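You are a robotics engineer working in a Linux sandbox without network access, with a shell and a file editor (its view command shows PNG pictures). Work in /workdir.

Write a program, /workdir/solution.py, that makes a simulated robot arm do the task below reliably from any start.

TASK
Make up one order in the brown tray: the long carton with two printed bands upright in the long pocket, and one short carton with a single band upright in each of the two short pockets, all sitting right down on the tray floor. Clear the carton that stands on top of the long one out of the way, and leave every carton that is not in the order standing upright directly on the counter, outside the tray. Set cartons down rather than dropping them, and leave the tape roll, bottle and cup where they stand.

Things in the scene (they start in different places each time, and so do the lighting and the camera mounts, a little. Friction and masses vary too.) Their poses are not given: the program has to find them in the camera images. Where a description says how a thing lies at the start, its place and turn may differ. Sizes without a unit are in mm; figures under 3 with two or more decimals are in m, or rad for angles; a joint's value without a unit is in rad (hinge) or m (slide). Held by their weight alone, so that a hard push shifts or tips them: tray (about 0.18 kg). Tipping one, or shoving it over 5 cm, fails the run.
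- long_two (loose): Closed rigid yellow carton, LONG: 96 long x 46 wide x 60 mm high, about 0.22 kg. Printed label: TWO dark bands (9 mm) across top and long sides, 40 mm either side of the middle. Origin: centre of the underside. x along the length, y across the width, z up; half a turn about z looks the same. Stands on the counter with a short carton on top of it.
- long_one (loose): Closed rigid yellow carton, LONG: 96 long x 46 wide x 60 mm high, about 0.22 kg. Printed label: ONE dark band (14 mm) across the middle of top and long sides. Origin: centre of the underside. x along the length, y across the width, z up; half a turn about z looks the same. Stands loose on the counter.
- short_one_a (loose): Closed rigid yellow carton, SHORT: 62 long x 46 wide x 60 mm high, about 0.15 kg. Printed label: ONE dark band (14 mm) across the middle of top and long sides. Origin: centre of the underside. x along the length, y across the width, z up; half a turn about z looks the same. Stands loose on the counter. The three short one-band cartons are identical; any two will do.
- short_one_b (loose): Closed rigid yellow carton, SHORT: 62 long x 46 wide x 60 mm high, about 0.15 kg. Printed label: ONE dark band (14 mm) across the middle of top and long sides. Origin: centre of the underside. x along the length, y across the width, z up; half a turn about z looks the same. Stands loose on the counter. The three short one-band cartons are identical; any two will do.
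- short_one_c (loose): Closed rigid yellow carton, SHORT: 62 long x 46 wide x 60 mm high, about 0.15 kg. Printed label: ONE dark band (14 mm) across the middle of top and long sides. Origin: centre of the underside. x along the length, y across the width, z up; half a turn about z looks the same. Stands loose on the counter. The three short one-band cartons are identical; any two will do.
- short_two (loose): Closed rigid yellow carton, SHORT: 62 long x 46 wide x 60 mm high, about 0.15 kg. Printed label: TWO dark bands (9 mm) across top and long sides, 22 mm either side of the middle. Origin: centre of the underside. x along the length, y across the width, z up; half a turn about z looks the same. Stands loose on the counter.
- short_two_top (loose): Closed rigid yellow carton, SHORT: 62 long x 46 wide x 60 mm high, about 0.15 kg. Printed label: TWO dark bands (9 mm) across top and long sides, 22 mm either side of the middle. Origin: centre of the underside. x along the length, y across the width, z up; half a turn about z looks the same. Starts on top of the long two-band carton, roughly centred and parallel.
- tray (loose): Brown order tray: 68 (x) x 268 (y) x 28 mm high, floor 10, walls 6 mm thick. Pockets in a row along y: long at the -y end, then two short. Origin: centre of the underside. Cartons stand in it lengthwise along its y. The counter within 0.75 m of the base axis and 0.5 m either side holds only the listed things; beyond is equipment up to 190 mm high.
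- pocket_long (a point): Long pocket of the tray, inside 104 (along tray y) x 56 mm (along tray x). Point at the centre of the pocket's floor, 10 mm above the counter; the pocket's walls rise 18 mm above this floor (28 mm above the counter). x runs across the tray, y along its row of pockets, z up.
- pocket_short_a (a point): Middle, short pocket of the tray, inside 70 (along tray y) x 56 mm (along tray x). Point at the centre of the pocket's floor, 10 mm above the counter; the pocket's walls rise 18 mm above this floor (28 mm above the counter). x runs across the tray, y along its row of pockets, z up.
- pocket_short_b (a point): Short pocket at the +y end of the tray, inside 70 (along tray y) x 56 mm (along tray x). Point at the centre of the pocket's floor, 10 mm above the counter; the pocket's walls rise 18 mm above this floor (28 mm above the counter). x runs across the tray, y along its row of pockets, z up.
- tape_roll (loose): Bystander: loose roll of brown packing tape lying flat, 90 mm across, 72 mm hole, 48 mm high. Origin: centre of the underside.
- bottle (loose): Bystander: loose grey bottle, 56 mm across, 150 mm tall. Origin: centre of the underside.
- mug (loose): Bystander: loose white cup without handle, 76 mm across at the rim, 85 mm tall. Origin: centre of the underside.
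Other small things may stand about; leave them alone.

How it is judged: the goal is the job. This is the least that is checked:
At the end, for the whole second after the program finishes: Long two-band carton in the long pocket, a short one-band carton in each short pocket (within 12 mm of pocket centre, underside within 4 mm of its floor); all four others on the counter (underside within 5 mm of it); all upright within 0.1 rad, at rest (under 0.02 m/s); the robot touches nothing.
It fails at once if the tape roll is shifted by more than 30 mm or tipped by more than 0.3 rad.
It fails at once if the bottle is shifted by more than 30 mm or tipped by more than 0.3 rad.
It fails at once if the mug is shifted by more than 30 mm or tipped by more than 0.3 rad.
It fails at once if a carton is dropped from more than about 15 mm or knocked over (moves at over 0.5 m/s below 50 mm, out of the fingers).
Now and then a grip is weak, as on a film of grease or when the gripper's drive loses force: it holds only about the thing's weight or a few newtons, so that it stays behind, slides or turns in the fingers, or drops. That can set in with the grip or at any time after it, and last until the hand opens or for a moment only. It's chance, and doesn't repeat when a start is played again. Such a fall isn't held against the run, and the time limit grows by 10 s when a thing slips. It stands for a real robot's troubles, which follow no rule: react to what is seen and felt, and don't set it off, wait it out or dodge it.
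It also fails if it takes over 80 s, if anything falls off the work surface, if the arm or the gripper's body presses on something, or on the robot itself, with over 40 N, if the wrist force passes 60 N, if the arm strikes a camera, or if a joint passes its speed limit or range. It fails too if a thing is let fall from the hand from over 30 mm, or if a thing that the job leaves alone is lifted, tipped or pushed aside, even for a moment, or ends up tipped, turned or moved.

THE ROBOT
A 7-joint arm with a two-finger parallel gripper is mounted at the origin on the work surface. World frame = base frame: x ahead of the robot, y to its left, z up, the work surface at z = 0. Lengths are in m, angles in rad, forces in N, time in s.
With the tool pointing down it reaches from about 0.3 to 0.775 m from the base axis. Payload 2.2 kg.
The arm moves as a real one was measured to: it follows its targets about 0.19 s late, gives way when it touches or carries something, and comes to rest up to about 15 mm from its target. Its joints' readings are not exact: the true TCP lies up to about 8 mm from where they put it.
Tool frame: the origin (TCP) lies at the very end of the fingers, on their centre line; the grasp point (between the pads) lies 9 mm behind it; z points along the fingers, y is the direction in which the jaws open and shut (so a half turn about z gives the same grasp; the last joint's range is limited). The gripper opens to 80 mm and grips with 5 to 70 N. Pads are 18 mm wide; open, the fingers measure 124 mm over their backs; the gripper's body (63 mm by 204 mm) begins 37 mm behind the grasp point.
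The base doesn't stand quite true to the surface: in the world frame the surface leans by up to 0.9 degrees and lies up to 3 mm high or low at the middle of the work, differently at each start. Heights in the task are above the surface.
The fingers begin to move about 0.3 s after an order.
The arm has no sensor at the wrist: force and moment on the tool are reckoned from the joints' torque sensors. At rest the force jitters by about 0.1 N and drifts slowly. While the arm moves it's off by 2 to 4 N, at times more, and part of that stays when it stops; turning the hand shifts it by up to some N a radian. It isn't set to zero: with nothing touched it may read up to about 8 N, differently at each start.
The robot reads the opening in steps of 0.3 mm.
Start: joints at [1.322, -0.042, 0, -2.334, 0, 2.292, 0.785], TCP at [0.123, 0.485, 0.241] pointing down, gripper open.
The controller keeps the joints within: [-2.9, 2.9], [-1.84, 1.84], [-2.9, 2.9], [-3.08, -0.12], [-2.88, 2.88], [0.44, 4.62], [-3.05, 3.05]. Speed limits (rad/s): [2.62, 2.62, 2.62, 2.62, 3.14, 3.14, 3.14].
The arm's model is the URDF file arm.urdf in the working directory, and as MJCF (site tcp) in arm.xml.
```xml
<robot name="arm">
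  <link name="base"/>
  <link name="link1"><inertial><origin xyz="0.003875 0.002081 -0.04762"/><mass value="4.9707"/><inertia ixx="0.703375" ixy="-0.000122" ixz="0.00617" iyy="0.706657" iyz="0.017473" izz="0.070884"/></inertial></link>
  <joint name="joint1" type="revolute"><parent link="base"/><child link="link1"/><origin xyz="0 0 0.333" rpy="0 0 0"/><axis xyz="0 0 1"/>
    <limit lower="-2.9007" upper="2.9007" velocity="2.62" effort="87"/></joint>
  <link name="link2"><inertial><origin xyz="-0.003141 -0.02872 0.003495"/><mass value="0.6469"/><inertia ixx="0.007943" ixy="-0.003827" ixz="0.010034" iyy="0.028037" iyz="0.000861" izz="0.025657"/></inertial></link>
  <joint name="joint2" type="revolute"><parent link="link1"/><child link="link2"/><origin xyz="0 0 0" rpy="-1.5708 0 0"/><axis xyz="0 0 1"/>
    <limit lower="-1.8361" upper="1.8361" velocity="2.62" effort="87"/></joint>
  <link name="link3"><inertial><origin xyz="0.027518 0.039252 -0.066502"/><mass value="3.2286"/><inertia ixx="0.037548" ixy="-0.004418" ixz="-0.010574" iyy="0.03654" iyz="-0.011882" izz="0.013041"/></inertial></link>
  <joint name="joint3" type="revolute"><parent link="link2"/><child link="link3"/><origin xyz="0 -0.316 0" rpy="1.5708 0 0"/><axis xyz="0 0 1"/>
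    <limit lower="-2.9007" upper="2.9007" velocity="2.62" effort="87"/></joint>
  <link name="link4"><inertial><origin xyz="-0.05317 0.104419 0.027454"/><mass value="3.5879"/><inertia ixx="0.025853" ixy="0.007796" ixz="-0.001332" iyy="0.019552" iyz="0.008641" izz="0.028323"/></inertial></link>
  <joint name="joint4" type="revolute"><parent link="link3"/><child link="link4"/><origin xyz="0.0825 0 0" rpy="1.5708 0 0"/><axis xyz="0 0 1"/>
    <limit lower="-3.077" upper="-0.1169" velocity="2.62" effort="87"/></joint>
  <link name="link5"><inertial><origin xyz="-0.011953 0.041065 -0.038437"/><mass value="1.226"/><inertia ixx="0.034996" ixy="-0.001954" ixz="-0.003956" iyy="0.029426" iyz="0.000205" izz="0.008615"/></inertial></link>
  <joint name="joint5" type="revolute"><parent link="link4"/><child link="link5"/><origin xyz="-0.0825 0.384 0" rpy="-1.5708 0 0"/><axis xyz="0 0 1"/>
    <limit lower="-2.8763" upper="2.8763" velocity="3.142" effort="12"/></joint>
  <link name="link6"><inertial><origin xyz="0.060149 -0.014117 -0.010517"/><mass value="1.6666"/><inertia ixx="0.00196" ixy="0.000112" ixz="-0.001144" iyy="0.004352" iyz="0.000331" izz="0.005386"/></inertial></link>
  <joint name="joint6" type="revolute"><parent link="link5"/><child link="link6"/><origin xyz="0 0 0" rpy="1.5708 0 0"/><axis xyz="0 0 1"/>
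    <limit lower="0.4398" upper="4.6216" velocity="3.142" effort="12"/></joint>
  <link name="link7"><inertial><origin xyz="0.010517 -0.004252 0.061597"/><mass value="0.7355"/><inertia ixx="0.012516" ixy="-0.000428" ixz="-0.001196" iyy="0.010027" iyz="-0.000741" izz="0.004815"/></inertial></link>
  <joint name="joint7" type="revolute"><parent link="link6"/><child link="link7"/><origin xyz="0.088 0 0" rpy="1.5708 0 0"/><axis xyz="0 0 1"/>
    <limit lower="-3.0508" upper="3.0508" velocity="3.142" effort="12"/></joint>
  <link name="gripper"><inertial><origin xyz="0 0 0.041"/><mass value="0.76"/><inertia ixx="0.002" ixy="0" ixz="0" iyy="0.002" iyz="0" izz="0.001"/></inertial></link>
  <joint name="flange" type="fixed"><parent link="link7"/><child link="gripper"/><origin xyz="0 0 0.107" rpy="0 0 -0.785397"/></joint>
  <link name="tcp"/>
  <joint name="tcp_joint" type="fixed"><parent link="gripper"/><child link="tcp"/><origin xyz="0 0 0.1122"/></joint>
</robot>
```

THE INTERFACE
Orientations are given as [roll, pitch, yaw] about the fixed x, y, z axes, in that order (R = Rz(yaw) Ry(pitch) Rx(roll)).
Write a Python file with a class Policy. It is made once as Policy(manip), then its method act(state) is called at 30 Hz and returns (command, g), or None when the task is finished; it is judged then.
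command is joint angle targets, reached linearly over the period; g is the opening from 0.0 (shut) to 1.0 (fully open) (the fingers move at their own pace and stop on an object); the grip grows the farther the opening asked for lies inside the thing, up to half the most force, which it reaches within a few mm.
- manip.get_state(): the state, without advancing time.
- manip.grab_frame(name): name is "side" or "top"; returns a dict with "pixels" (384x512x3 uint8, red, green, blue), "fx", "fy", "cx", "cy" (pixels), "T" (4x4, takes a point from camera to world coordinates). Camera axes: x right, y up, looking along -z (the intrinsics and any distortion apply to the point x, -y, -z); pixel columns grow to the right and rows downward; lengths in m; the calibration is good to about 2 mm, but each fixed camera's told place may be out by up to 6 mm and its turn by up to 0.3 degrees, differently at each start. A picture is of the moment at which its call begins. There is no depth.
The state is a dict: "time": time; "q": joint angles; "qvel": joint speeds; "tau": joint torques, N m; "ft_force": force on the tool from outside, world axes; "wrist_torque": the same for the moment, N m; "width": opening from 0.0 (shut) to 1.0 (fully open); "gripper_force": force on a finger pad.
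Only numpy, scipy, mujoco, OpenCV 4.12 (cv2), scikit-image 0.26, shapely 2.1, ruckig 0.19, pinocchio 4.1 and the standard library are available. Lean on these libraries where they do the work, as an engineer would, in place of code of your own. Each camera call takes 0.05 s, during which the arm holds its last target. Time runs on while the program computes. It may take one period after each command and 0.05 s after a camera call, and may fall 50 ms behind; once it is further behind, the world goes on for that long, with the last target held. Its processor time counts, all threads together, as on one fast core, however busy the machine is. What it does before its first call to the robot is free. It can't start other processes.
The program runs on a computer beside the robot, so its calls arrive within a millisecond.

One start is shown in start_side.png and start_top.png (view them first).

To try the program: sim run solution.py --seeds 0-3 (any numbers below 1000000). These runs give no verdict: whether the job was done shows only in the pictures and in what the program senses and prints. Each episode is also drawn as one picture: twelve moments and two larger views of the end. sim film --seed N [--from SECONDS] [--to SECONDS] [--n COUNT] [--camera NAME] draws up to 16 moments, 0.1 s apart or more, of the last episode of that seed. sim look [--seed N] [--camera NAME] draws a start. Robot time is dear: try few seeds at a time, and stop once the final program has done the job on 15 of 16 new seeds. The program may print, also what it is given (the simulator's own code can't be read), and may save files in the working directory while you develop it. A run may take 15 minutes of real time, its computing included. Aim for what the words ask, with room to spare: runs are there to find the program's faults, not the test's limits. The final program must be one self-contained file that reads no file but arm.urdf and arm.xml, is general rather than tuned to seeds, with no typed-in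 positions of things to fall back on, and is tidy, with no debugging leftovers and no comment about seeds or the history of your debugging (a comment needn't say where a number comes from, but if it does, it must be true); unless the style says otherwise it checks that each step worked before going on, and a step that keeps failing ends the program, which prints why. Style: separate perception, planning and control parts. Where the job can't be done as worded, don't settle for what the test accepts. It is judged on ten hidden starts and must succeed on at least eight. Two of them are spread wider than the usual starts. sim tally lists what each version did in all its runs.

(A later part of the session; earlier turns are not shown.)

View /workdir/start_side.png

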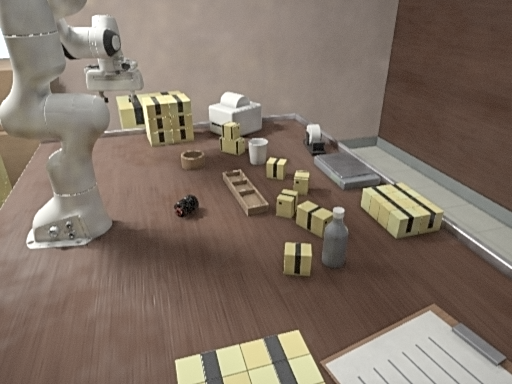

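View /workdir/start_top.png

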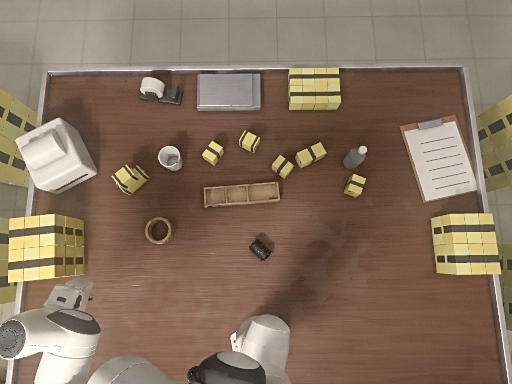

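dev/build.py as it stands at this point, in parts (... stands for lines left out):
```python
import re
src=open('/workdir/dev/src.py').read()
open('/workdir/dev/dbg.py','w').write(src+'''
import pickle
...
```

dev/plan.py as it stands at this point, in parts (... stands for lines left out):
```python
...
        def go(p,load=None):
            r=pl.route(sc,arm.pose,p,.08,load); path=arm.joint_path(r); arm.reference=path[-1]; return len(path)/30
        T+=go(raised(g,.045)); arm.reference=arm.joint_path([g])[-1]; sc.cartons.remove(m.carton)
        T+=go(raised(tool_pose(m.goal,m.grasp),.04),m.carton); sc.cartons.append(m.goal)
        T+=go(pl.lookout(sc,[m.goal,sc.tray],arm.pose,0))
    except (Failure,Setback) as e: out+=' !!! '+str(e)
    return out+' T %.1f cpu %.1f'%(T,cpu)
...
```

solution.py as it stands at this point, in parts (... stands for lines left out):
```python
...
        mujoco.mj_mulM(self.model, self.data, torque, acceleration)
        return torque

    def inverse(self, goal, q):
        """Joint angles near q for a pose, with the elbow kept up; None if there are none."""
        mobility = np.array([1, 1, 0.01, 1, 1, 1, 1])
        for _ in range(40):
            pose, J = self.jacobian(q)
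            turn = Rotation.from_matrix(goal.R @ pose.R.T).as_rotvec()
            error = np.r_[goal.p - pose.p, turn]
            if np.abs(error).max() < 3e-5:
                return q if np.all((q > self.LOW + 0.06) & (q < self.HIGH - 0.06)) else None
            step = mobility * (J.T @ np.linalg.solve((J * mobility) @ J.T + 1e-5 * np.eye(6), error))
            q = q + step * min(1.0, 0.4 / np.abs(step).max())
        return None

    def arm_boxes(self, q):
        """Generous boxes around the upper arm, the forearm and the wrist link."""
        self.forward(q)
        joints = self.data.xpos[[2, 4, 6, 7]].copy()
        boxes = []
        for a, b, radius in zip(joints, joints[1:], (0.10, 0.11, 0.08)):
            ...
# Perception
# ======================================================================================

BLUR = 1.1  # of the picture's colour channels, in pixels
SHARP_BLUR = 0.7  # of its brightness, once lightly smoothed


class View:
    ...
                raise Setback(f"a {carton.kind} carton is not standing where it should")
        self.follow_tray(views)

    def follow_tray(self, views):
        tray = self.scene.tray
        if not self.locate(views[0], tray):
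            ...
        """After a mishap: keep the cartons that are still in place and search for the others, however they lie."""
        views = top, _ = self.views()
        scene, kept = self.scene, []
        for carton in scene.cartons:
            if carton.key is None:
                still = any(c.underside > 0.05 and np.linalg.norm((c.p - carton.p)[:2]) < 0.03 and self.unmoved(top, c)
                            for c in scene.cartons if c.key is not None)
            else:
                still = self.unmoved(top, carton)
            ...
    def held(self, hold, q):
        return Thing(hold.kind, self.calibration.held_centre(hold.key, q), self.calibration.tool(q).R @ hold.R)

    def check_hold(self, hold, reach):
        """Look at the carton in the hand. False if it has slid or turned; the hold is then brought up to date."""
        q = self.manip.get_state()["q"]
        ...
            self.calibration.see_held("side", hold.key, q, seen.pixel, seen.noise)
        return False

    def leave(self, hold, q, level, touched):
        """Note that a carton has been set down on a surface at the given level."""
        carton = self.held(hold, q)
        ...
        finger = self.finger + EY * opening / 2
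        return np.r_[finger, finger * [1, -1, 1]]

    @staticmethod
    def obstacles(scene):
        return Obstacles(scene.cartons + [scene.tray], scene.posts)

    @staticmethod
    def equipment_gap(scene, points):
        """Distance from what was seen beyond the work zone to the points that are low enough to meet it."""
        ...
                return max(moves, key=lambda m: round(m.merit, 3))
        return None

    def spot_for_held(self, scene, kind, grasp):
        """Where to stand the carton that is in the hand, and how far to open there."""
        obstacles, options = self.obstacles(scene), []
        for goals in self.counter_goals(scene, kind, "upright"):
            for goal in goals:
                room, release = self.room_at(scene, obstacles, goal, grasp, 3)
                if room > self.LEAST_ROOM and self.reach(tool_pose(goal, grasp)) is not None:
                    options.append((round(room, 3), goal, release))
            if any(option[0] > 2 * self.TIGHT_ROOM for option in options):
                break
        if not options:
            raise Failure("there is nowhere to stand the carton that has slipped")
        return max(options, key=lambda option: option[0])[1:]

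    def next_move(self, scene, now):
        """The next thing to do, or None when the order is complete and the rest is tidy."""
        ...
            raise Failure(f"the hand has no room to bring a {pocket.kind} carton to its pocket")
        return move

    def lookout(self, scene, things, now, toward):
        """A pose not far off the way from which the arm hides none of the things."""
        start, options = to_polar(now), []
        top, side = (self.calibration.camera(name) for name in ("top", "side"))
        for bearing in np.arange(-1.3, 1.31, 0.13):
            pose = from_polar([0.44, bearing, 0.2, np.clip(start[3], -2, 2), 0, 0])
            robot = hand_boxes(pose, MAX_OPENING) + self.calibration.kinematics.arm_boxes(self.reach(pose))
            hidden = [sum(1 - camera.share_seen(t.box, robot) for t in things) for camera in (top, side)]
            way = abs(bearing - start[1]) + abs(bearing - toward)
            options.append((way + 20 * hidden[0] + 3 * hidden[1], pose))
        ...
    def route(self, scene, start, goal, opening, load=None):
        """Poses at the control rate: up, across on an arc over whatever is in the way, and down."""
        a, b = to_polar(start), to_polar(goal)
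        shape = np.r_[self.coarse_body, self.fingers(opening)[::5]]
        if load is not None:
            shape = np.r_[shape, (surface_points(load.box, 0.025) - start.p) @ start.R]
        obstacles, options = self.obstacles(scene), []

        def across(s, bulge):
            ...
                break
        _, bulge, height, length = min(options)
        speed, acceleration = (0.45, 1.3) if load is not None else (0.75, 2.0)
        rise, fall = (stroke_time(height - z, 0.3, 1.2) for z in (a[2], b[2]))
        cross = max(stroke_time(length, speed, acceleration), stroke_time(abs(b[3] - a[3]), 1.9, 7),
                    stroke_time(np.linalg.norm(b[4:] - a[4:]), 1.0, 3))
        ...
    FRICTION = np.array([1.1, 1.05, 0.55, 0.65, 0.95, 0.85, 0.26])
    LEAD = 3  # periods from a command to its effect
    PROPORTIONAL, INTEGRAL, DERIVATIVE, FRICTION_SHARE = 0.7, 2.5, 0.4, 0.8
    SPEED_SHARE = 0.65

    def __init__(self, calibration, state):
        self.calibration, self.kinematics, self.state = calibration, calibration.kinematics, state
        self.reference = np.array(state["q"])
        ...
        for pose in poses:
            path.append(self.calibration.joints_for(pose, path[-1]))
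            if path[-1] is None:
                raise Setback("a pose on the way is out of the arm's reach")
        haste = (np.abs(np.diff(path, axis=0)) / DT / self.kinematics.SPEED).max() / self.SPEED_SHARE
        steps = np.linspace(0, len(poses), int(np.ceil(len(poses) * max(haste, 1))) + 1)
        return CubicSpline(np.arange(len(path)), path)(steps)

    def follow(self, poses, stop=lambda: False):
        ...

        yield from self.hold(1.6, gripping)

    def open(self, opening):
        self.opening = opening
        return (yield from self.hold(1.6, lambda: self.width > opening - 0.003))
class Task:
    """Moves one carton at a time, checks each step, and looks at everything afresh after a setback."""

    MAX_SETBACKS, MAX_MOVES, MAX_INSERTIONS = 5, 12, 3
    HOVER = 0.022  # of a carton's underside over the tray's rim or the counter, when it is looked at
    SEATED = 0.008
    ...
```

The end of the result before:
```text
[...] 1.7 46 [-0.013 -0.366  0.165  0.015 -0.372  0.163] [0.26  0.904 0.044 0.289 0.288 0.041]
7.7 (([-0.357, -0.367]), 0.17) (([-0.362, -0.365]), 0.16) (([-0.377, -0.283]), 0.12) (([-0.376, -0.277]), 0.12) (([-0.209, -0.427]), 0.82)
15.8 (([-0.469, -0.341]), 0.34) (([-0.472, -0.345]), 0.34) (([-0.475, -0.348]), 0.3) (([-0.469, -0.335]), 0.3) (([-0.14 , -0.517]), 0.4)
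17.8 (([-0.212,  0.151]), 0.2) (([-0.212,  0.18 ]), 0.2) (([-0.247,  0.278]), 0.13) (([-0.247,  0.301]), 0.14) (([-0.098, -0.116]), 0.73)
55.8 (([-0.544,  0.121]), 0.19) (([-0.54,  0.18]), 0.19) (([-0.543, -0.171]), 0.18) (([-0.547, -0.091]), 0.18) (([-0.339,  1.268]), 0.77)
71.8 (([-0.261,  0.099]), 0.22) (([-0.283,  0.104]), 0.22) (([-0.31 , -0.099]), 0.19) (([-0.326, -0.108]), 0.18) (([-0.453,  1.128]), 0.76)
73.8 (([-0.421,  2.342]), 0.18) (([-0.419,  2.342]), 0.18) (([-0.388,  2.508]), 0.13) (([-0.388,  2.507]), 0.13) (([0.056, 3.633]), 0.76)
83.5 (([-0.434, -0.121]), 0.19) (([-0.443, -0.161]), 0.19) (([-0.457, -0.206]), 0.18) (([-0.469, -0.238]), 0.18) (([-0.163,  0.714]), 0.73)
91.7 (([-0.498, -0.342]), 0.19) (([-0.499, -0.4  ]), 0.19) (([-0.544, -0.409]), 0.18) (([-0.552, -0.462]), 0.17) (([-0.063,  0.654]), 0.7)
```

```bash
cd /workdir; python - <<'E'
s=open('dev/src.py').read()
def rep(a,b):
    global s
    assert s.count(a)==1,(s.count(a),a)
    s=s.replace(a,b)
def between(a,b,new):
    global s
    i=s.index(a); j=s.index(b,i); s=s[:i]+new+s[j:]
rep('''BLUR = 1.1  # of the picture's colour channels, in pixels
SHARP_BLUR = 0.7  # of its brightness, once lightly smoothed
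''','''# Blur in pixels: of the brightness once lightly smoothed, of the picture's hues, and a middle way.
SHARP_BLUR, HUE_BLUR, BLUR = 0.7, 1.4, 1.1
''')
rep("(self.yellow[..., None], BLUR)","(self.yellow[..., None], HUE_BLUR)")
rep('4 if layer == "edges" else 7','4 if layer == "edges" else 8')
between("    def inverse(self","    def arm_boxes",'''    def inverse(self, goal, q):
        """Joint angles near q for a pose, with the elbow and the forearm twisted least; None if there are none."""
        twisting = np.array([0, 0, 1, 0, 1, 0, 0])
        mobility = np.where(twisting, 0.1, 1.0)
        for _ in range(60):
            pose, J = self.jacobian(q)
            error = np.r_[goal.p - pose.p, cv2.Rodrigues(goal.R @ pose.R.T)[0].ravel()]
            untwist = -0.5 * twisting * q
            step = untwist + mobility * (J.T @ np.linalg.solve((J * mobility) @ J.T + 1e-7 * np.eye(6),
                                                               error - J @ untwist))
            size = np.abs(step).max()
            q = q + step * min(1.0, 0.3 / (size + 1e-12))
            if size < 2e-4 and np.abs(error).max() < 1e-3:
                return q if np.all((q > self.LOW + 0.06) & (q < self.HIGH - 0.06)) else None
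        return None

''')
between("    def check_hold(","    def leave(",'''    def check_hold(self, hold, oblique):
        """Look at the carton in the hand. False if it has slid or turned.

        Only an oblique view tells how; the hold is then brought up to date.
        """
        q = self.manip.get_state()["q"]
        side, = self.views(["side"])
        carton, tool = self.held(hold, q), self.calibration.tool(q)
        blockers, walls = self.surroundings(carton)
        if side.camera.share_seen(carton.box, blockers) < 0.3:
            return True
        jaw_axis = tool.R[:, 1]
        self.calibration.loosen(hold.key, np.abs(tool.R[2]) * 0.0012)
        seen = sight(side, carton, HELD_CARTON, [jaw_axis] if oblique else [], blockers, walls, 6 if oblique else 2)
        if seen is not None:
            turn = Rotation.from_matrix(seen.thing.R @ carton.R.T).magnitude()
            DEBUG('  hold turn', Rotation.from_matrix(seen.thing.R @ carton.R.T).as_rotvec() @ jaw_axis)
            if turn < 0.07 and self.calibration.see_held("side", hold.key, q, seen.pixel, seen.noise):
                self.sync()
                return True
        if oblique:
            pinch = tool.p - tool.R[:, 2] * PAD_SETBACK
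            turns = [rot(jaw_axis * angle) for angle in np.linspace(-0.6, 0.6, 5)]
            guesses = [Thing(hold.kind, pinch + R @ (carton.p - pinch), R @ carton.R) for R in turns]
            sightings = [sight(side, guess, HELD_CARTON, [jaw_axis], blockers, walls, 8) for guess in guesses]
            seen = min(filter(None, sightings), key=lambda s: s.misfit, default=None)
            if seen is not None:
                DEBUG('  new turn', Rotation.from_matrix(seen.thing.R @ carton.R.T).as_rotvec() @ jaw_axis)
                hold.R = tool.R.T @ seen.thing.R
                self.calibration.loosen(hold.key, [0.015, 0, 0.015])
                self.calibration.see_held("side", hold.key, q, seen.pixel, seen.noise)
        return False

''')
rep('''        for carton in scene.cartons:
            if carton.key is None:''','''        for carton in scene.cartons:
            if top.camera.share_seen(carton.box, self.robot_boxes()) < 0.5:
                still = True
            elif carton.key is None:''')
rep('''    def spot_for_held(self, scene, kind, grasp):
        """Where to stand the carton that is in the hand, and how far to open there."""
        obstacles, options = self.obstacles(scene), []
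        for goals in self.counter_goals(scene, kind, "upright"):
            for goal in goals:
                room, release = self.room_at(scene, obstacles, goal, grasp, 3)
                if room > self.LEAST_ROOM and self.reach(tool_pose(goal, grasp)) is not None:
                    options.append((round(room, 3), goal, release))
            if any(option[0] > 2 * self.TIGHT_ROOM for option in options):
                break
        if not options:
            raise Failure("there is nowhere to stand the carton that has slipped")
        return max(options, key=lambda option: option[0])[1:]
''','''    def release_at(self, scene, goal, grasp, least_room):
        """How far to open after putting a held carton at a goal; None if the hand does not fit there."""
        room, release = self.room_at(scene, self.obstacles(scene), goal, grasp, 3)
        return release if room > least_room and self.reach(tool_pose(goal, grasp)) is not None else None

    def spot_for_held(self, scene, kind, grasp, now):
        """Where to put the carton that is in the hand, and how far to open there."""
        for rest, least_room in itertools.product(("upright", "end", "side"), (self.TIGHT_ROOM, self.LEAST_ROOM)):
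            for goals in self.counter_goals(scene, kind, rest):
                for goal in sorted(goals, key=lambda g: abs(to_polar(tool_pose(g, grasp))[3] - to_polar(now)[3])):
                    if release := self.release_at(scene, goal, grasp, least_room):
                        return goal, release
        raise Failure("there is nowhere to put down the carton in the hand")

    def showing(self, scene, hover, load, now):
        """A pose over the hover pose in which the side camera sees the carton obliquely."""
        side, obstacles, options = self.calibration.camera("side"), self.obstacles(scene), []
        shape = self.outline(now, MAX_OPENING, load)
        blockers = [t.box for t in scene.cartons + scene.posts]
        for slant in np.pi / 4 + np.arange(4) * np.pi / 2:
            turn = wrap(heading(hover.p - side.p) + slant - heading(hover.R[:, 1]))
            R = rot(EZ * turn) @ hover.R
            lowest = obstacles.lift_needed(hover.p * [1, 1, 0] + shape @ R.T, self.FLYOVER_MARGIN)
            for extra in (0, 0.05) if abs(turn) < 1.7 else ():
                pose = Pose(np.r_[hover.p[:2], max(lowest, hover.p[2]) + extra], R)
                if self.reach(pose) is not None:
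                    box = Box(pose.p + R @ now.R.T @ (load.p - now.p), R @ now.R.T @ load.R, load.shape.half)
                    seen = side.share_seen(box, blockers + hand_boxes(pose, MAX_OPENING)[2:])
                    way = abs(turn) + abs(to_polar(pose)[3] - to_polar(now)[3])
                    options.append((0.1 * way + 3 * pose.p[2] - min(seen, 0.8), pose))
        return min(options, key=lambda option: option[0], default=(0, hover))[1]
''')
rep('''        shape = np.r_[self.coarse_body, self.fingers(opening)[::5]]
        if load is not None:
            shape = np.r_[shape, (surface_points(load.box, 0.025) - start.p) @ start.R]
''','''        shape = self.outline(start, opening, load)
''')
rep('''    @staticmethod
    def obstacles(scene):''','''    def outline(self, pose, opening, load):
        """Points on the hand and on what it carries, in the tool frame."""
        carried = [] if load is None else [(surface_points(load.box, 0.025) - pose.p) @ pose.R]
        return np.concatenate([self.coarse_body, self.fingers(opening)[::5]] + carried)

    @staticmethod
    def obstacles(scene):''')
rep('''    def lookout(self, scene, things, now, toward):
        """A pose not far off the way from which the arm hides none of the things."""''','''    def lookout(self, boxes, now, toward):
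        """A pose not far off the way from which the arm hides none of the boxes."""''')
rep("share_seen(t.box, robot) for t in things","share_seen(box, robot) for box in boxes")
rep('''raise Setback("a pose on the way is out of the arm's reach")''','''raise Failure("a pose on the way is out of the arm's reach")''')
rep('''        return CubicSpline(np.arange(len(path)), path)(steps)''','''        return CubicSpline(np.arange(len(path)), path)(np.r_[0, steps])''')
rep('''    def open(self, opening):''','''    def grip_is_weak(self):
        return self.state["gripper_force"] < self.FIRM_GRIP

    def open(self, opening):''')
rep("    SPEED_SHARE = 0.65\n","    SPEED_SHARE = 0.65\n    FIRM_GRIP = 15.0\n")
between("    MAX_SETBACKS,","class Policy",'''    MAX_SETBACKS, MAX_MOVES, MAX_TRIES = 5, 12, 3
    HOVER = 0.022  # of a carton's underside over the tray's rim or the counter, when it is lined up
    SEATED = 0.008

    def __init__(self, manip):
        self.calibration = Calibration(Kinematics())
        self.perception = Perception(manip, self.calibration)
        self.planner = Planner(self.calibration)
        self.arm = Arm(self.calibration, manip.get_state())
        self.scene = self.perception.scene

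    def run(self):
        self.perception.first_survey()
        setbacks, trouble = 0, None
        for _ in range(self.MAX_MOVES):
            try:
                if trouble is not None:
                    yield from self.start_over(trouble)
                    trouble = None
                move = self.planner.next_move(self.scene, self.arm.pose)
                if move is None:
                    return
                DEBUG('MOVE', move.carton.kind, move.carton.p, '->', move.goal.p, 'room %.4f merit %.4f' % (move.room, move.merit), move.opening, move.release, move.grasp.p)
                hold = yield from self.pick(move)
                placed = yield from self.place(hold, move)
                yield from self.inspect(placed)
            except Setback as setback:
                setbacks += 1
                if setbacks > self.MAX_SETBACKS:
                    raise Failure(f"too many setbacks, the last being that {setback}") from setback
                print(f"Setback: {setback}.")
                trouble = self.arm.pose.p
        raise Failure("the order is not complete after many moves")

    def travel(self, goal, load=None, stop=lambda: False):
        arm = self.arm
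        route = self.planner.route(self.scene, arm.pose, goal, max(arm.opening, arm.width), load)
        return (yield from arm.follow(route, stop))

    def start_over(self, trouble):
        """Get clear of where the trouble was and find out how things lie."""
        arm, scene = self.arm, self.scene
        if arm.pose.p[2] < 0.14:
            yield from arm.follow(straight(arm.pose, raised(arm.pose, 0.14 - arm.pose.p[2]), 0.7))
        arm.opening = MAX_OPENING
        around = Box(trouble * [1, 1, 0], np.eye(3), np.array([0.12, 0.12, 0.03]))
        boxes = [around] + [t.box for t in scene.cartons + [scene.tray]]
        yield from self.travel(self.planner.lookout(boxes, arm.pose, heading(trouble)))
        yield from arm.settle(0.004, 0.3)
        self.perception.survey_again()

    def pick(self, move):
        """Grip a carton and ease it off its footing; grip again if the grip is weak."""
        arm, carton = self.arm, move.carton
        grasp = tool_pose(carton, move.grasp)
        above = raised(grasp, corners(carton.box)[:, 2].max() + 0.02 - grasp.p[2])
        arm.opening = move.opening
        yield from self.travel(above)
        yield from arm.hold(1.0, lambda: abs(arm.width - move.opening) < 0.002 and np.linalg.norm(arm.error) < 0.003)
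        if (yield from arm.press(straight(arm.pose, grasp, 0.7), 5.0)):
            raise Setback("the fingers met something on the way down")
        for _ in range(self.MAX_TRIES):
            yield from arm.grip()
            q, width = arm.q, arm.width
            if abs(width - move.grasp.width) > 0.004:
                yield from arm.open(move.opening)
                raise Setback("the fingers did not shut squarely on the carton")
            weak = yield from arm.follow(straight(arm.pose, raised(grasp, 0.008), 0.3), arm.grip_is_weak)
            if not (weak or arm.grip_is_weak()):
                return self.perception.take(carton, q, width)
            print("The grip is weak; gripping again.")
            yield from arm.follow(straight(arm.pose, grasp, 0.3))
            yield from arm.open(min(move.opening, width + 0.012))
        raise Setback("the grip stays weak")

    def lost(self, hold):
        return self.arm.width < hold.width - 0.006

    def grasp_of(self, hold):
        """The tool's pose in the frame of the carton it holds, as now estimated."""
        return Grasp(-self.calibration.value(hold.key) @ hold.R, hold.R.T, hold.width, 0.0)

    def carry(self, hold, pose):
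        arm = self.arm
        yield from self.travel(pose, self.perception.held(hold, arm.reference), lambda: self.lost(hold))
        yield from arm.settle(0.004, 0.3)
        if self.lost(hold):
            raise Setback("the carton slipped out of the fingers")

    def hover_over(self, hold, goal):
        rim = TRAY_HEIGHT - TRAY_FLOOR if goal.underside > TRAY_FLOOR / 2 else 0.0
        return raised(tool_pose(goal, self.grasp_of(hold)), rim + self.HOVER)

    def show(self, hold, goal):
        """Bring the carton over its goal and measure how it sits in the hand; says whether that is unchanged."""
        arm = self.arm
        load = self.perception.held(hold, arm.reference)
        yield from self.carry(hold, self.planner.showing(self.scene, self.hover_over(hold, goal), load, arm.pose))
        return self.perception.check_hold(hold, oblique=True)

    def lower(self, hold, goal):
        """Line the carton up over its goal and lower it until it touches; returns (touched, height left)."""
        arm = self.arm
        target = tool_pose(goal, self.grasp_of(hold))
        height = arm.pose.p[2] - target.p[2] - 0.008
        DEBUG('  correct', (target.p - arm.pose.p) * 1e3)
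        yield from arm.follow(straight(arm.pose, raised(target, height), 0.35))
        yield from arm.settle(0.001, 0.5)
        touched = yield from arm.press(creep(arm.pose, height + 0.012, 0.04), 3.0, lambda: self.lost(hold))
        if self.lost(hold):
            raise Setback("the carton slipped out of the fingers")
        return touched, self.calibration.tool(arm.q).p[2] - target.p[2]

    def place(self, hold, move):
        """Put the carton at its goal, or on the counter for a new grip if it cannot be got there."""
        goal, release, pocket = move.goal, move.release, self.scene.pocket_of(move.goal)
        for tries_left in range(self.MAX_TRIES, -1, -1):
            if not (yield from self.show(hold, goal)):
                print("The carton has slipped in the fingers; allowing for that.")
                release = self.planner.release_at(self.scene, goal, self.grasp_of(hold), self.planner.LEAST_ROOM)
            if release is None or (pocket and not tries_left):
                pocket = None
                goal, release = self.planner.spot_for_held(self.scene, hold.kind, self.grasp_of(hold), self.arm.pose)
            yield from self.carry(hold, self.hover_over(hold, goal))
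            if not self.perception.check_hold(hold, oblique=False) and tries_left:
                continue
            if pocket:
                goal = replace(goal, p=self.scene.in_pocket(pocket).p)
            touched, height = yield from self.lower(hold, goal)
            if height < self.SEATED or not pocket:
                return (yield from self.release(hold, TRAY_FLOOR if pocket else 0.0, touched, release))
            print("The carton met the tray's rim; lining it up again.")
            self.calibration.loosen(hold.key, [0.004, 0, 0.002])
            self.calibration.loosen(self.scene.tray.key, [0.002, 0.002, 0])
            yield from self.carry(hold, self.hover_over(hold, goal))
            self.perception.glance_at_tray(hold)

    def release(self, hold, level, touched, opening):
        arm = self.arm
        carton = self.perception.leave(hold, arm.q, level, touched)
        if not (yield from arm.open(opening)):
            raise Failure("the gripper does not open")
        clear = corners(carton.box)[:, 2].max() + 0.012 - arm.pose.p[2]
        yield from arm.follow(straight(arm.pose, raised(arm.pose, clear), 0.45))
        return carton

    def inspect(self, placed):
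        """Stand aside and check on what has been put down or uncovered."""
        arm, scene = self.arm, self.scene
        cartons = [placed] + [c for c in scene.cartons if c.key is None]
        pocket = self.planner.next_pocket(scene)
        bearings = [heading(c.p) for c in scene.cartons if pocket and c.kind == pocket.kind and not scene.pocket_of(c)]
        toward = min(bearings, key=lambda b: abs(b - heading(scene.tray.p)), default=heading(placed.p))
        yield from self.travel(self.planner.lookout([t.box for t in cartons + [scene.tray]], arm.pose, toward))
        yield from arm.settle(0.004, 0.2)
        self.perception.review(cartons)


''')
rep('''    def follow_tray(self''','''    def glance_at_tray(self, hold):
        """Check on the tray from the side while a carton hangs over it."""
        self.scene.cartons.append(self.held(hold, self.manip.get_state()["q"]))
        self.locate(self.views(["side"])[0], self.scene.tray)
        self.scene.cartons.pop()

    def follow_tray(self''')
rep("rise, fall = (stroke_time(height - z, 0.3, 1.2)","rise, fall = (stroke_time(height - z, 0.35, acceleration)")
open('dev/src.py','w').write(s)
s=open('dev/plan.py').read()
s=s.replace("pl.lookout(sc,[m.goal,sc.tray],arm.pose,0)","pl.lookout([m.goal.box,sc.tray.box],arm.pose,0)")
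s=s.replace("T+=go(raised(tool_pose(m.goal,m.grasp),.04),m.carton);","""hv=raised(tool_pose(m.goal,m.grasp),.04); sh=pl.showing(sc,hv,m.carton,arm.pose); T+=go(sh,m.carton); R=arm.pose.R@m.grasp.R.T; out+='z%.0f'%(sh.p[2]*1e3)
        T+=go(hv,Thing(m.carton.kind,arm.pose.p-R@m.grasp.p,R));""")
s=s.replace("    try:\n","""    if len(sys.argv)>1:
        rng=np.random.default_rng(s); top=max(sc.cartons,key=lambda c:c.p[2]); sc.cartons.remove(top); kind=['short_one','long_two'][s%2]
        sc.cartons.remove([c for c in sc.cartons if c.kind==kind][0]); ob=pl.obstacles(sc)
        while 1:
            xy=rng.uniform([.38,-.35],[.62,.35])
            if ob.gaps(np.r_[xy,.01][None])[0].min(initial=1)>.07: break
        rest=['side','end','side','inverted'][s//2%4]; sc.cartons.append(resting(kind,xy,rng.uniform(0,6.3),rest=rest)); out+=rest
    try:
""",1)
open('dev/plan.py','w').write(s)
E
export OMP_NUM_THREADS=1; python dev/plan.py | grep -E "^ [0-9]|r [0-9]|r1[01]|!!!|l[1-5]|w62"; python dev/plan.py x | sed 's/| [a-z]*>T r1[0-9] o[0-9]* w46 l 0 x *-*[0-9]* z[0-9]*/|T/g'
```

```text
 0 | stwo>c r17 o80 w46 l 0 x  0 z73| sone>T r17 o80 w46 l 0 x  0 z91| sone>T r17 o80 w46 l 0 x  0 z133| ltwo>T r17 o80 w46 l 0 x  0 z133 T 25.8 cpu 0.5
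 1 | stwo>c r17 o80 w46 l 0 x  0 z73| sone>T r17 o80 w46 l 0 x  0 z91| sone>T r17 o80 w46 l 0 x  0 z133| ltwo>T r17 o80 w46 l 0 x  0 z100 T 26.2 cpu 0.5
 2 | stwo>c r16 o80 w46 l30 x -6 z74| sone>T r17 o80 w46 l 0 x  0 z91| sone>T r17 o80 w46 l 0 x  0 z133| ltwo>T r10 o80 w46 l30 x-30 z134 T 29.6 cpu 1.1
 3 | stwo>c r17 o80 w46 l 0 x  0 z73| sone>T r17 o80 w46 l 0 x  0 z91| sone>T r17 o80 w46 l 0 x  0 z133| ltwo>T r17 o80 w46 l 0 x  0 z133 T 27.6 cpu 0.6
 4 | stwo>c r17 o80 w46 l 0 x  0 z73| ltwo>c r17 o80 w46 l 0 x  0 z73| ltwo>T r17 o80 w46 l45 x-28 z170| sone>T r17 o80 w46 l 0 x  0 z91| sone>T r17 o80 w46 l 0 x  0 z133 T 33.5 cpu 2.7
 5 | stwo>c r16 o80 w46 l 0 x  0 z73| sone>T r17 o80 w46 l 0 x  0 z91| sone>T r17 o80 w46 l 0 x  0 z133| ltwo>T r12 o66 w46 l 0 x  0 z146 T 25.9 cpu 0.8
 6 | stwo>c r17 o80 w46 l 0 x  0 z73| sone>T r17 o80 w46 l 0 x  0 z91| sone>T r17 o80 w46 l 0 x  0 z133| ltwo>T r10 o66 w46 l 0 x  0 z133 T 26.5 cpu 0.5
 7 | stwo>c r17 o80 w46 l 0 x  0 z73| sone>T r17 o80 w46 l 0 x  0 z91| sone>T r17 o80 w46 l 0 x  0 z133| ltwo>T r17 o80 w46 l15 x  8 z133 T 29.3 cpu 1.3
 8 | stwo>c r17 o80 w46 l 0 x  0 z73| sone>T r17 o80 w46 l 0 x  0 z91| sone>T r17 o80 w46 l 0 x-20 z133| ltwo>T r17 o80 w46 l 0 x  0 z133 T 23.4 cpu 1.2
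 9 | stwo>c r17 o80 w46 l 0 x  0 z73| sone>T r17 o80 w46 l 0 x  0 z91| sone>T r17 o80 w46 l 0 x  0 z133| ltwo>T r17 o80 w46 l 0 x  0 z133 T 24.2 cpu 0.6
17 | stwo>c r17 o80 w46 l 0 x  0 z73| sone>T r17 o80 w46 l 0 x  0 z91| sone>T r16 o72 w46 l 0 x  0 z133| ltwo>T r11 o66 w46 l 0 x  0 z133 T 26.9 cpu 0.7
23 | stwo>c r17 o80 w46 l 0 x  0 z73| sone>T r11 o80 w62 l 0 x  0 z91| sone>T r17 o80 w46 l 0 x  0 z133| ltwo>T r17 o80 w46 l 0 x  0 z133 T 24.9 cpu 1.2
32 | stwo>c r17 o80 w46 l 0 x  0 z73| sone>T r11 o80 w62 l 0 x  0 z109| sone>T r17 o80 w46 l 0 x  0 z133| ltwo>T r13 o80 w46 l 0 x 10 z146 T 26.5 cpu 2.0
41 | stwo>c r17 o80 w46 l 0 x  0 z73| ltwo>T r17 o80 w46 l30 x-16 z150| sone>T r17 o80 w46 l 0 x  0 z91| sone>T r16 o80 w46 l15 x -8 z144 T 25.4 cpu 0.9
 0 side| sone>c r 4 o80 w62 l45 x  0 z80|T|T|T T 98.5 cpu 0.8
 1 side| ltwo>c r 3 o80 w60 l45 x -4  !!! a pose on the way is out of the arm's reach T 2.9 cpu 0.7
 2 end| sone>c r17 o80 w46 l45 x -7 z78|T|T| ltwo>T r10 o80 w46 l30 x-30 z134 T 32.1 cpu 0.9
 3 end| ltwo>c r17 o80 w46 l45 x-24 z74|T|T|T T 30.7 cpu 0.5
 4 side| sone>c r12 o80 w60 l45 x  6 z65| sone>c r 5 o80 w46 l45 x-20 z64| ltwo>c r15 o80 w46 l 0 x  0 z73| ltwo>T r15 o80 w46 l45 x 28 z170|T|T T 93.5 cpu 2.9
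 5 side| ltwo>c r12 o80 w60 l45 x-14  !!! a pose on the way is out of the arm's reach T 2.2 cpu 0.7
 6 inverted| sone>c r10 o80 w46 l45 x  6  !!! a pose on the way is out of the arm's reach T 2.3 cpu 0.6
 7 inverted| ltwo>c r16 o80 w46 l45 x-28 z116| ltwo>c r17 o80 w46 l45 x-24 z74|T|T|T T 53.4 cpu 1.5
 8 side| sone>c r12 o80 w60 l45 x -4 z75| sone>c r17 o80 w46 l45 x -7 z74|T|T|T T 142.6 cpu 1.8
 9 side| ltwo>c r11 o80 w60 l45 x-14  !!! a pose on the way is out of the arm's reach T 0.0 cpu 0.6
10 end| sone>c r16 o80 w46 l45 x -7 z74|T|T|T T 28.3 cpu 0.8
11 end| ltwo>c r17 o80 w46 l45 x-24 z74|T|T|T T 88.6 cpu 0.7
12 side| sone>c r 7 o80 w62 l45 x  0  !!! a pose on the way is out of the arm's reach T 6.2 cpu 0.3
13 side| ltwo>c r12 o80 w60 l45 x-14  !!! a pose on the way is out of the arm's reach T 0.0 cpu 0.6
14 inverted| sone>c r12 o80 w46 l45 x  6 z65| sone>c r13 o80 w46 l45 x-20  !!! a pose on the way is out of the arm's reach T 65.9 cpu 0.8
15 inverted !!! the hand has no room to put a long_two carton on the counter T 0.0 cpu 0.0
16 side| sone>c r12 o80 w60 l45 x -4 z75| sone>c r15 o80 w46 l45 x-14 z64|T|T|T T 112.7 cpu 1.3
17 side| ltwo>c r12 o80 w60 l45 x-28 z116| ltwo>c r17 o80 w46 l45 x-24 z74|T|T|T T 38.7 cpu 2.7
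18 end| sone>c r15 o80 w46 l45 x -7 z80|T|T|T T 26.8 cpu 0.5
19 end| ltwo>c r17 o80 w46 l45 x-24  !!! a pose on the way is out of the arm's reach T 0.0 cpu 0.2
20 side| sone>c r11 o80 w62 l45 x  0  !!! a pose on the way is out of the arm's reach T 0.0 cpu 0.4
21 side| ltwo>c r11 o80 w60 l45 x-14  !!! a pose on the way is out of the arm's reach T 0.0 cpu 0.5
22 inverted !!! the hand has no room to put a short_one carton on the counter T 0.0 cpu 0.0
23 inverted| ltwo>c r17 o80 w46 l45 x-14 z102| ltwo>c r17 o80 w46 l45 x-24 z74| sone>T r11 o80 w62 l 0 x  0 z91|T|T T 35.6 cpu 1.9
24 side| sone>c r 5 o80 w62 l45 x  0 z64|T|T|T T 79.0 cpu 0.7
25 side| ltwo>c r11 o80 w60 l45 x-14  !!! a pose on the way is out of the arm's reach T 0.0 cpu 0.5
26 end| sone>c r17 o80 w46 l45 x -7 z80|T|T|T T 157.9 cpu 1.0
27 end| ltwo>c r17 o80 w46 l45 x-24 z74|T|T|T T 28.0 cpu 0.6
28 side| sone>c r11 o80 w62 l45 x  0  !!! a pose on the way is out of the arm's reach T 0.0 cpu 0.3
29 side| ltwo>c r12 o80 w60 l45 x -4 z92| ltwo>c r17 o80 w46 l45 x-24 z74|T|T|T T 40.9 cpu 1.3
30 inverted !!! the hand has no room to put a short_one carton on the counter T 0.0 cpu 0.0
31 inverted !!! the hand has no room to put a long_two carton on the counter T 0.0 cpu 0.0
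32 side| sone>c r 7 o80 w62 l45 x  0 z64| sone>T r11 o80 w62 l 0 x  0 z109|T|T T 27.9 cpu 1.3
33 side| ltwo>c r11 o80 w60 l45 x-14  !!! a pose on the way is out of the arm's reach T 0.0 cpu 0.6
34 end| sone>c r14 o80 w46 l45 x-14  !!! a pose on the way is out of the arm's reach T 2.3 cpu 0.4
35 end| ltwo>c r12 o80 w60 l 0 x-21 z109| ltwo>c r17 o80 w46 l45 x-24 z74|T|T|T T 32.9 cpu 4.5
36 side| sone>c r 8 o80 w62 l45 x  0 z54 !!! a pose on the way is out of the arm's reach T 9.1 cpu 0.4
37 side| ltwo>c r12 o80 w60 l45 x -4 z92| ltwo>c r17 o80 w46 l45 x-24 z74|T|T|T T 139.7 cpu 1.6
38 inverted| sone>c r10 o80 w46 l45 x 16 z55| sone>c r17 o80 w46 l45 x-14  !!! a pose on the way is out of the arm's reach T 11.0 cpu 0.7
39 inverted| ltwo>c r17 o80 w46 l45 x-28  !!! a pose on the way is out of the arm's reach T 0.0 cpu 0.3
40 side| sone>c r11 o80 w62 l45 x  0 z74|T|T|T T 26.4 cpu 1.0
41 side| ltwo>c r12 o80 w60 l45 x -4 z92 !!! a pose on the way is out of the arm's reach T 10.8 cpu 0.6
42 end| sone>c r17 o80 w46 l45 x -7 z74|T|T|T T 29.0 cpu 0.8
43 end| ltwo>c r17 o80 w46 l45 x-24 z92|T|T|T T 27.5 cpu 0.9
44 side| sone>c r 7 o80 w62 l45 x  0 z64|T|T|T T 84.3 cpu 0.7
45 side| ltwo>c r12 o80 w60 l45 x -4 z92| ltwo>c r17 o80 w46 l45 x-24  !!! a pose on the way is out of the arm's reach T 13.6 cpu 0.8
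46 inverted| sone>c r10 o80 w46 l45 x  6  !!! a pose on the way is out of the arm's reach T 0.0 cpu 0.5
47 inverted| ltwo>c r17 o80 w46 l45 x-28  !!! a pose on the way is out of the arm's reach T 0.0 cpu 0.3
48 side| sone>c r11 o80 w62 l45 x  0 z74 !!! a pose on the way is out of the arm's reach T 12.5 cpu 0.6
49 side| ltwo>c r 1 o80 w60 l45 x -4  !!! a pose on the way is out of the arm's reach T 0.0 cpu 0.4
50 end| sone>c r17 o80 w46 l45 x-14  !!! a pose on the way is out of the arm's reach T 2.7 cpu 0.1
51 end| ltwo>c r17 o80 w46 l45 x-24 z74|T|T|T T 33.9 cpu 0.5
52 side| sone>c r11 o80 w62 l45 x  0  !!! a pose on the way is out of the arm's reach T 0.0 cpu 0.3
53 side !!! the hand has no room to put a long_two carton on the counter T 0.0 cpu 0.0
54 inverted| sone>c r11 o80 w46 l45 x -4  !!! a pose on the way is out of the arm's reach T 4.8 cpu 0.5
55 inverted !!! the hand has no room to put a long_two carton on the counter T 0.0 cpu 0.0
56 side| sone>c r 9 o80 w62 l45 x  0 z74|T|T|T T 89.7 cpu 1.1
57 side| ltwo>c r 1 o80 w60 l45 x-14 z102| ltwo>c r17 o80 w46 l45 x-24 z80|T|T|T T 86.7 cpu 1.5
58 end| sone>c r 1 o80 w46 l45 x -7  !!! a pose on the way is out of the arm's reach T 3.2 cpu 0.3
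59 end| ltwo>c r17 o80 w46 l45 x-24 z124|T|T|T T 25.8 cpu 0.9
```

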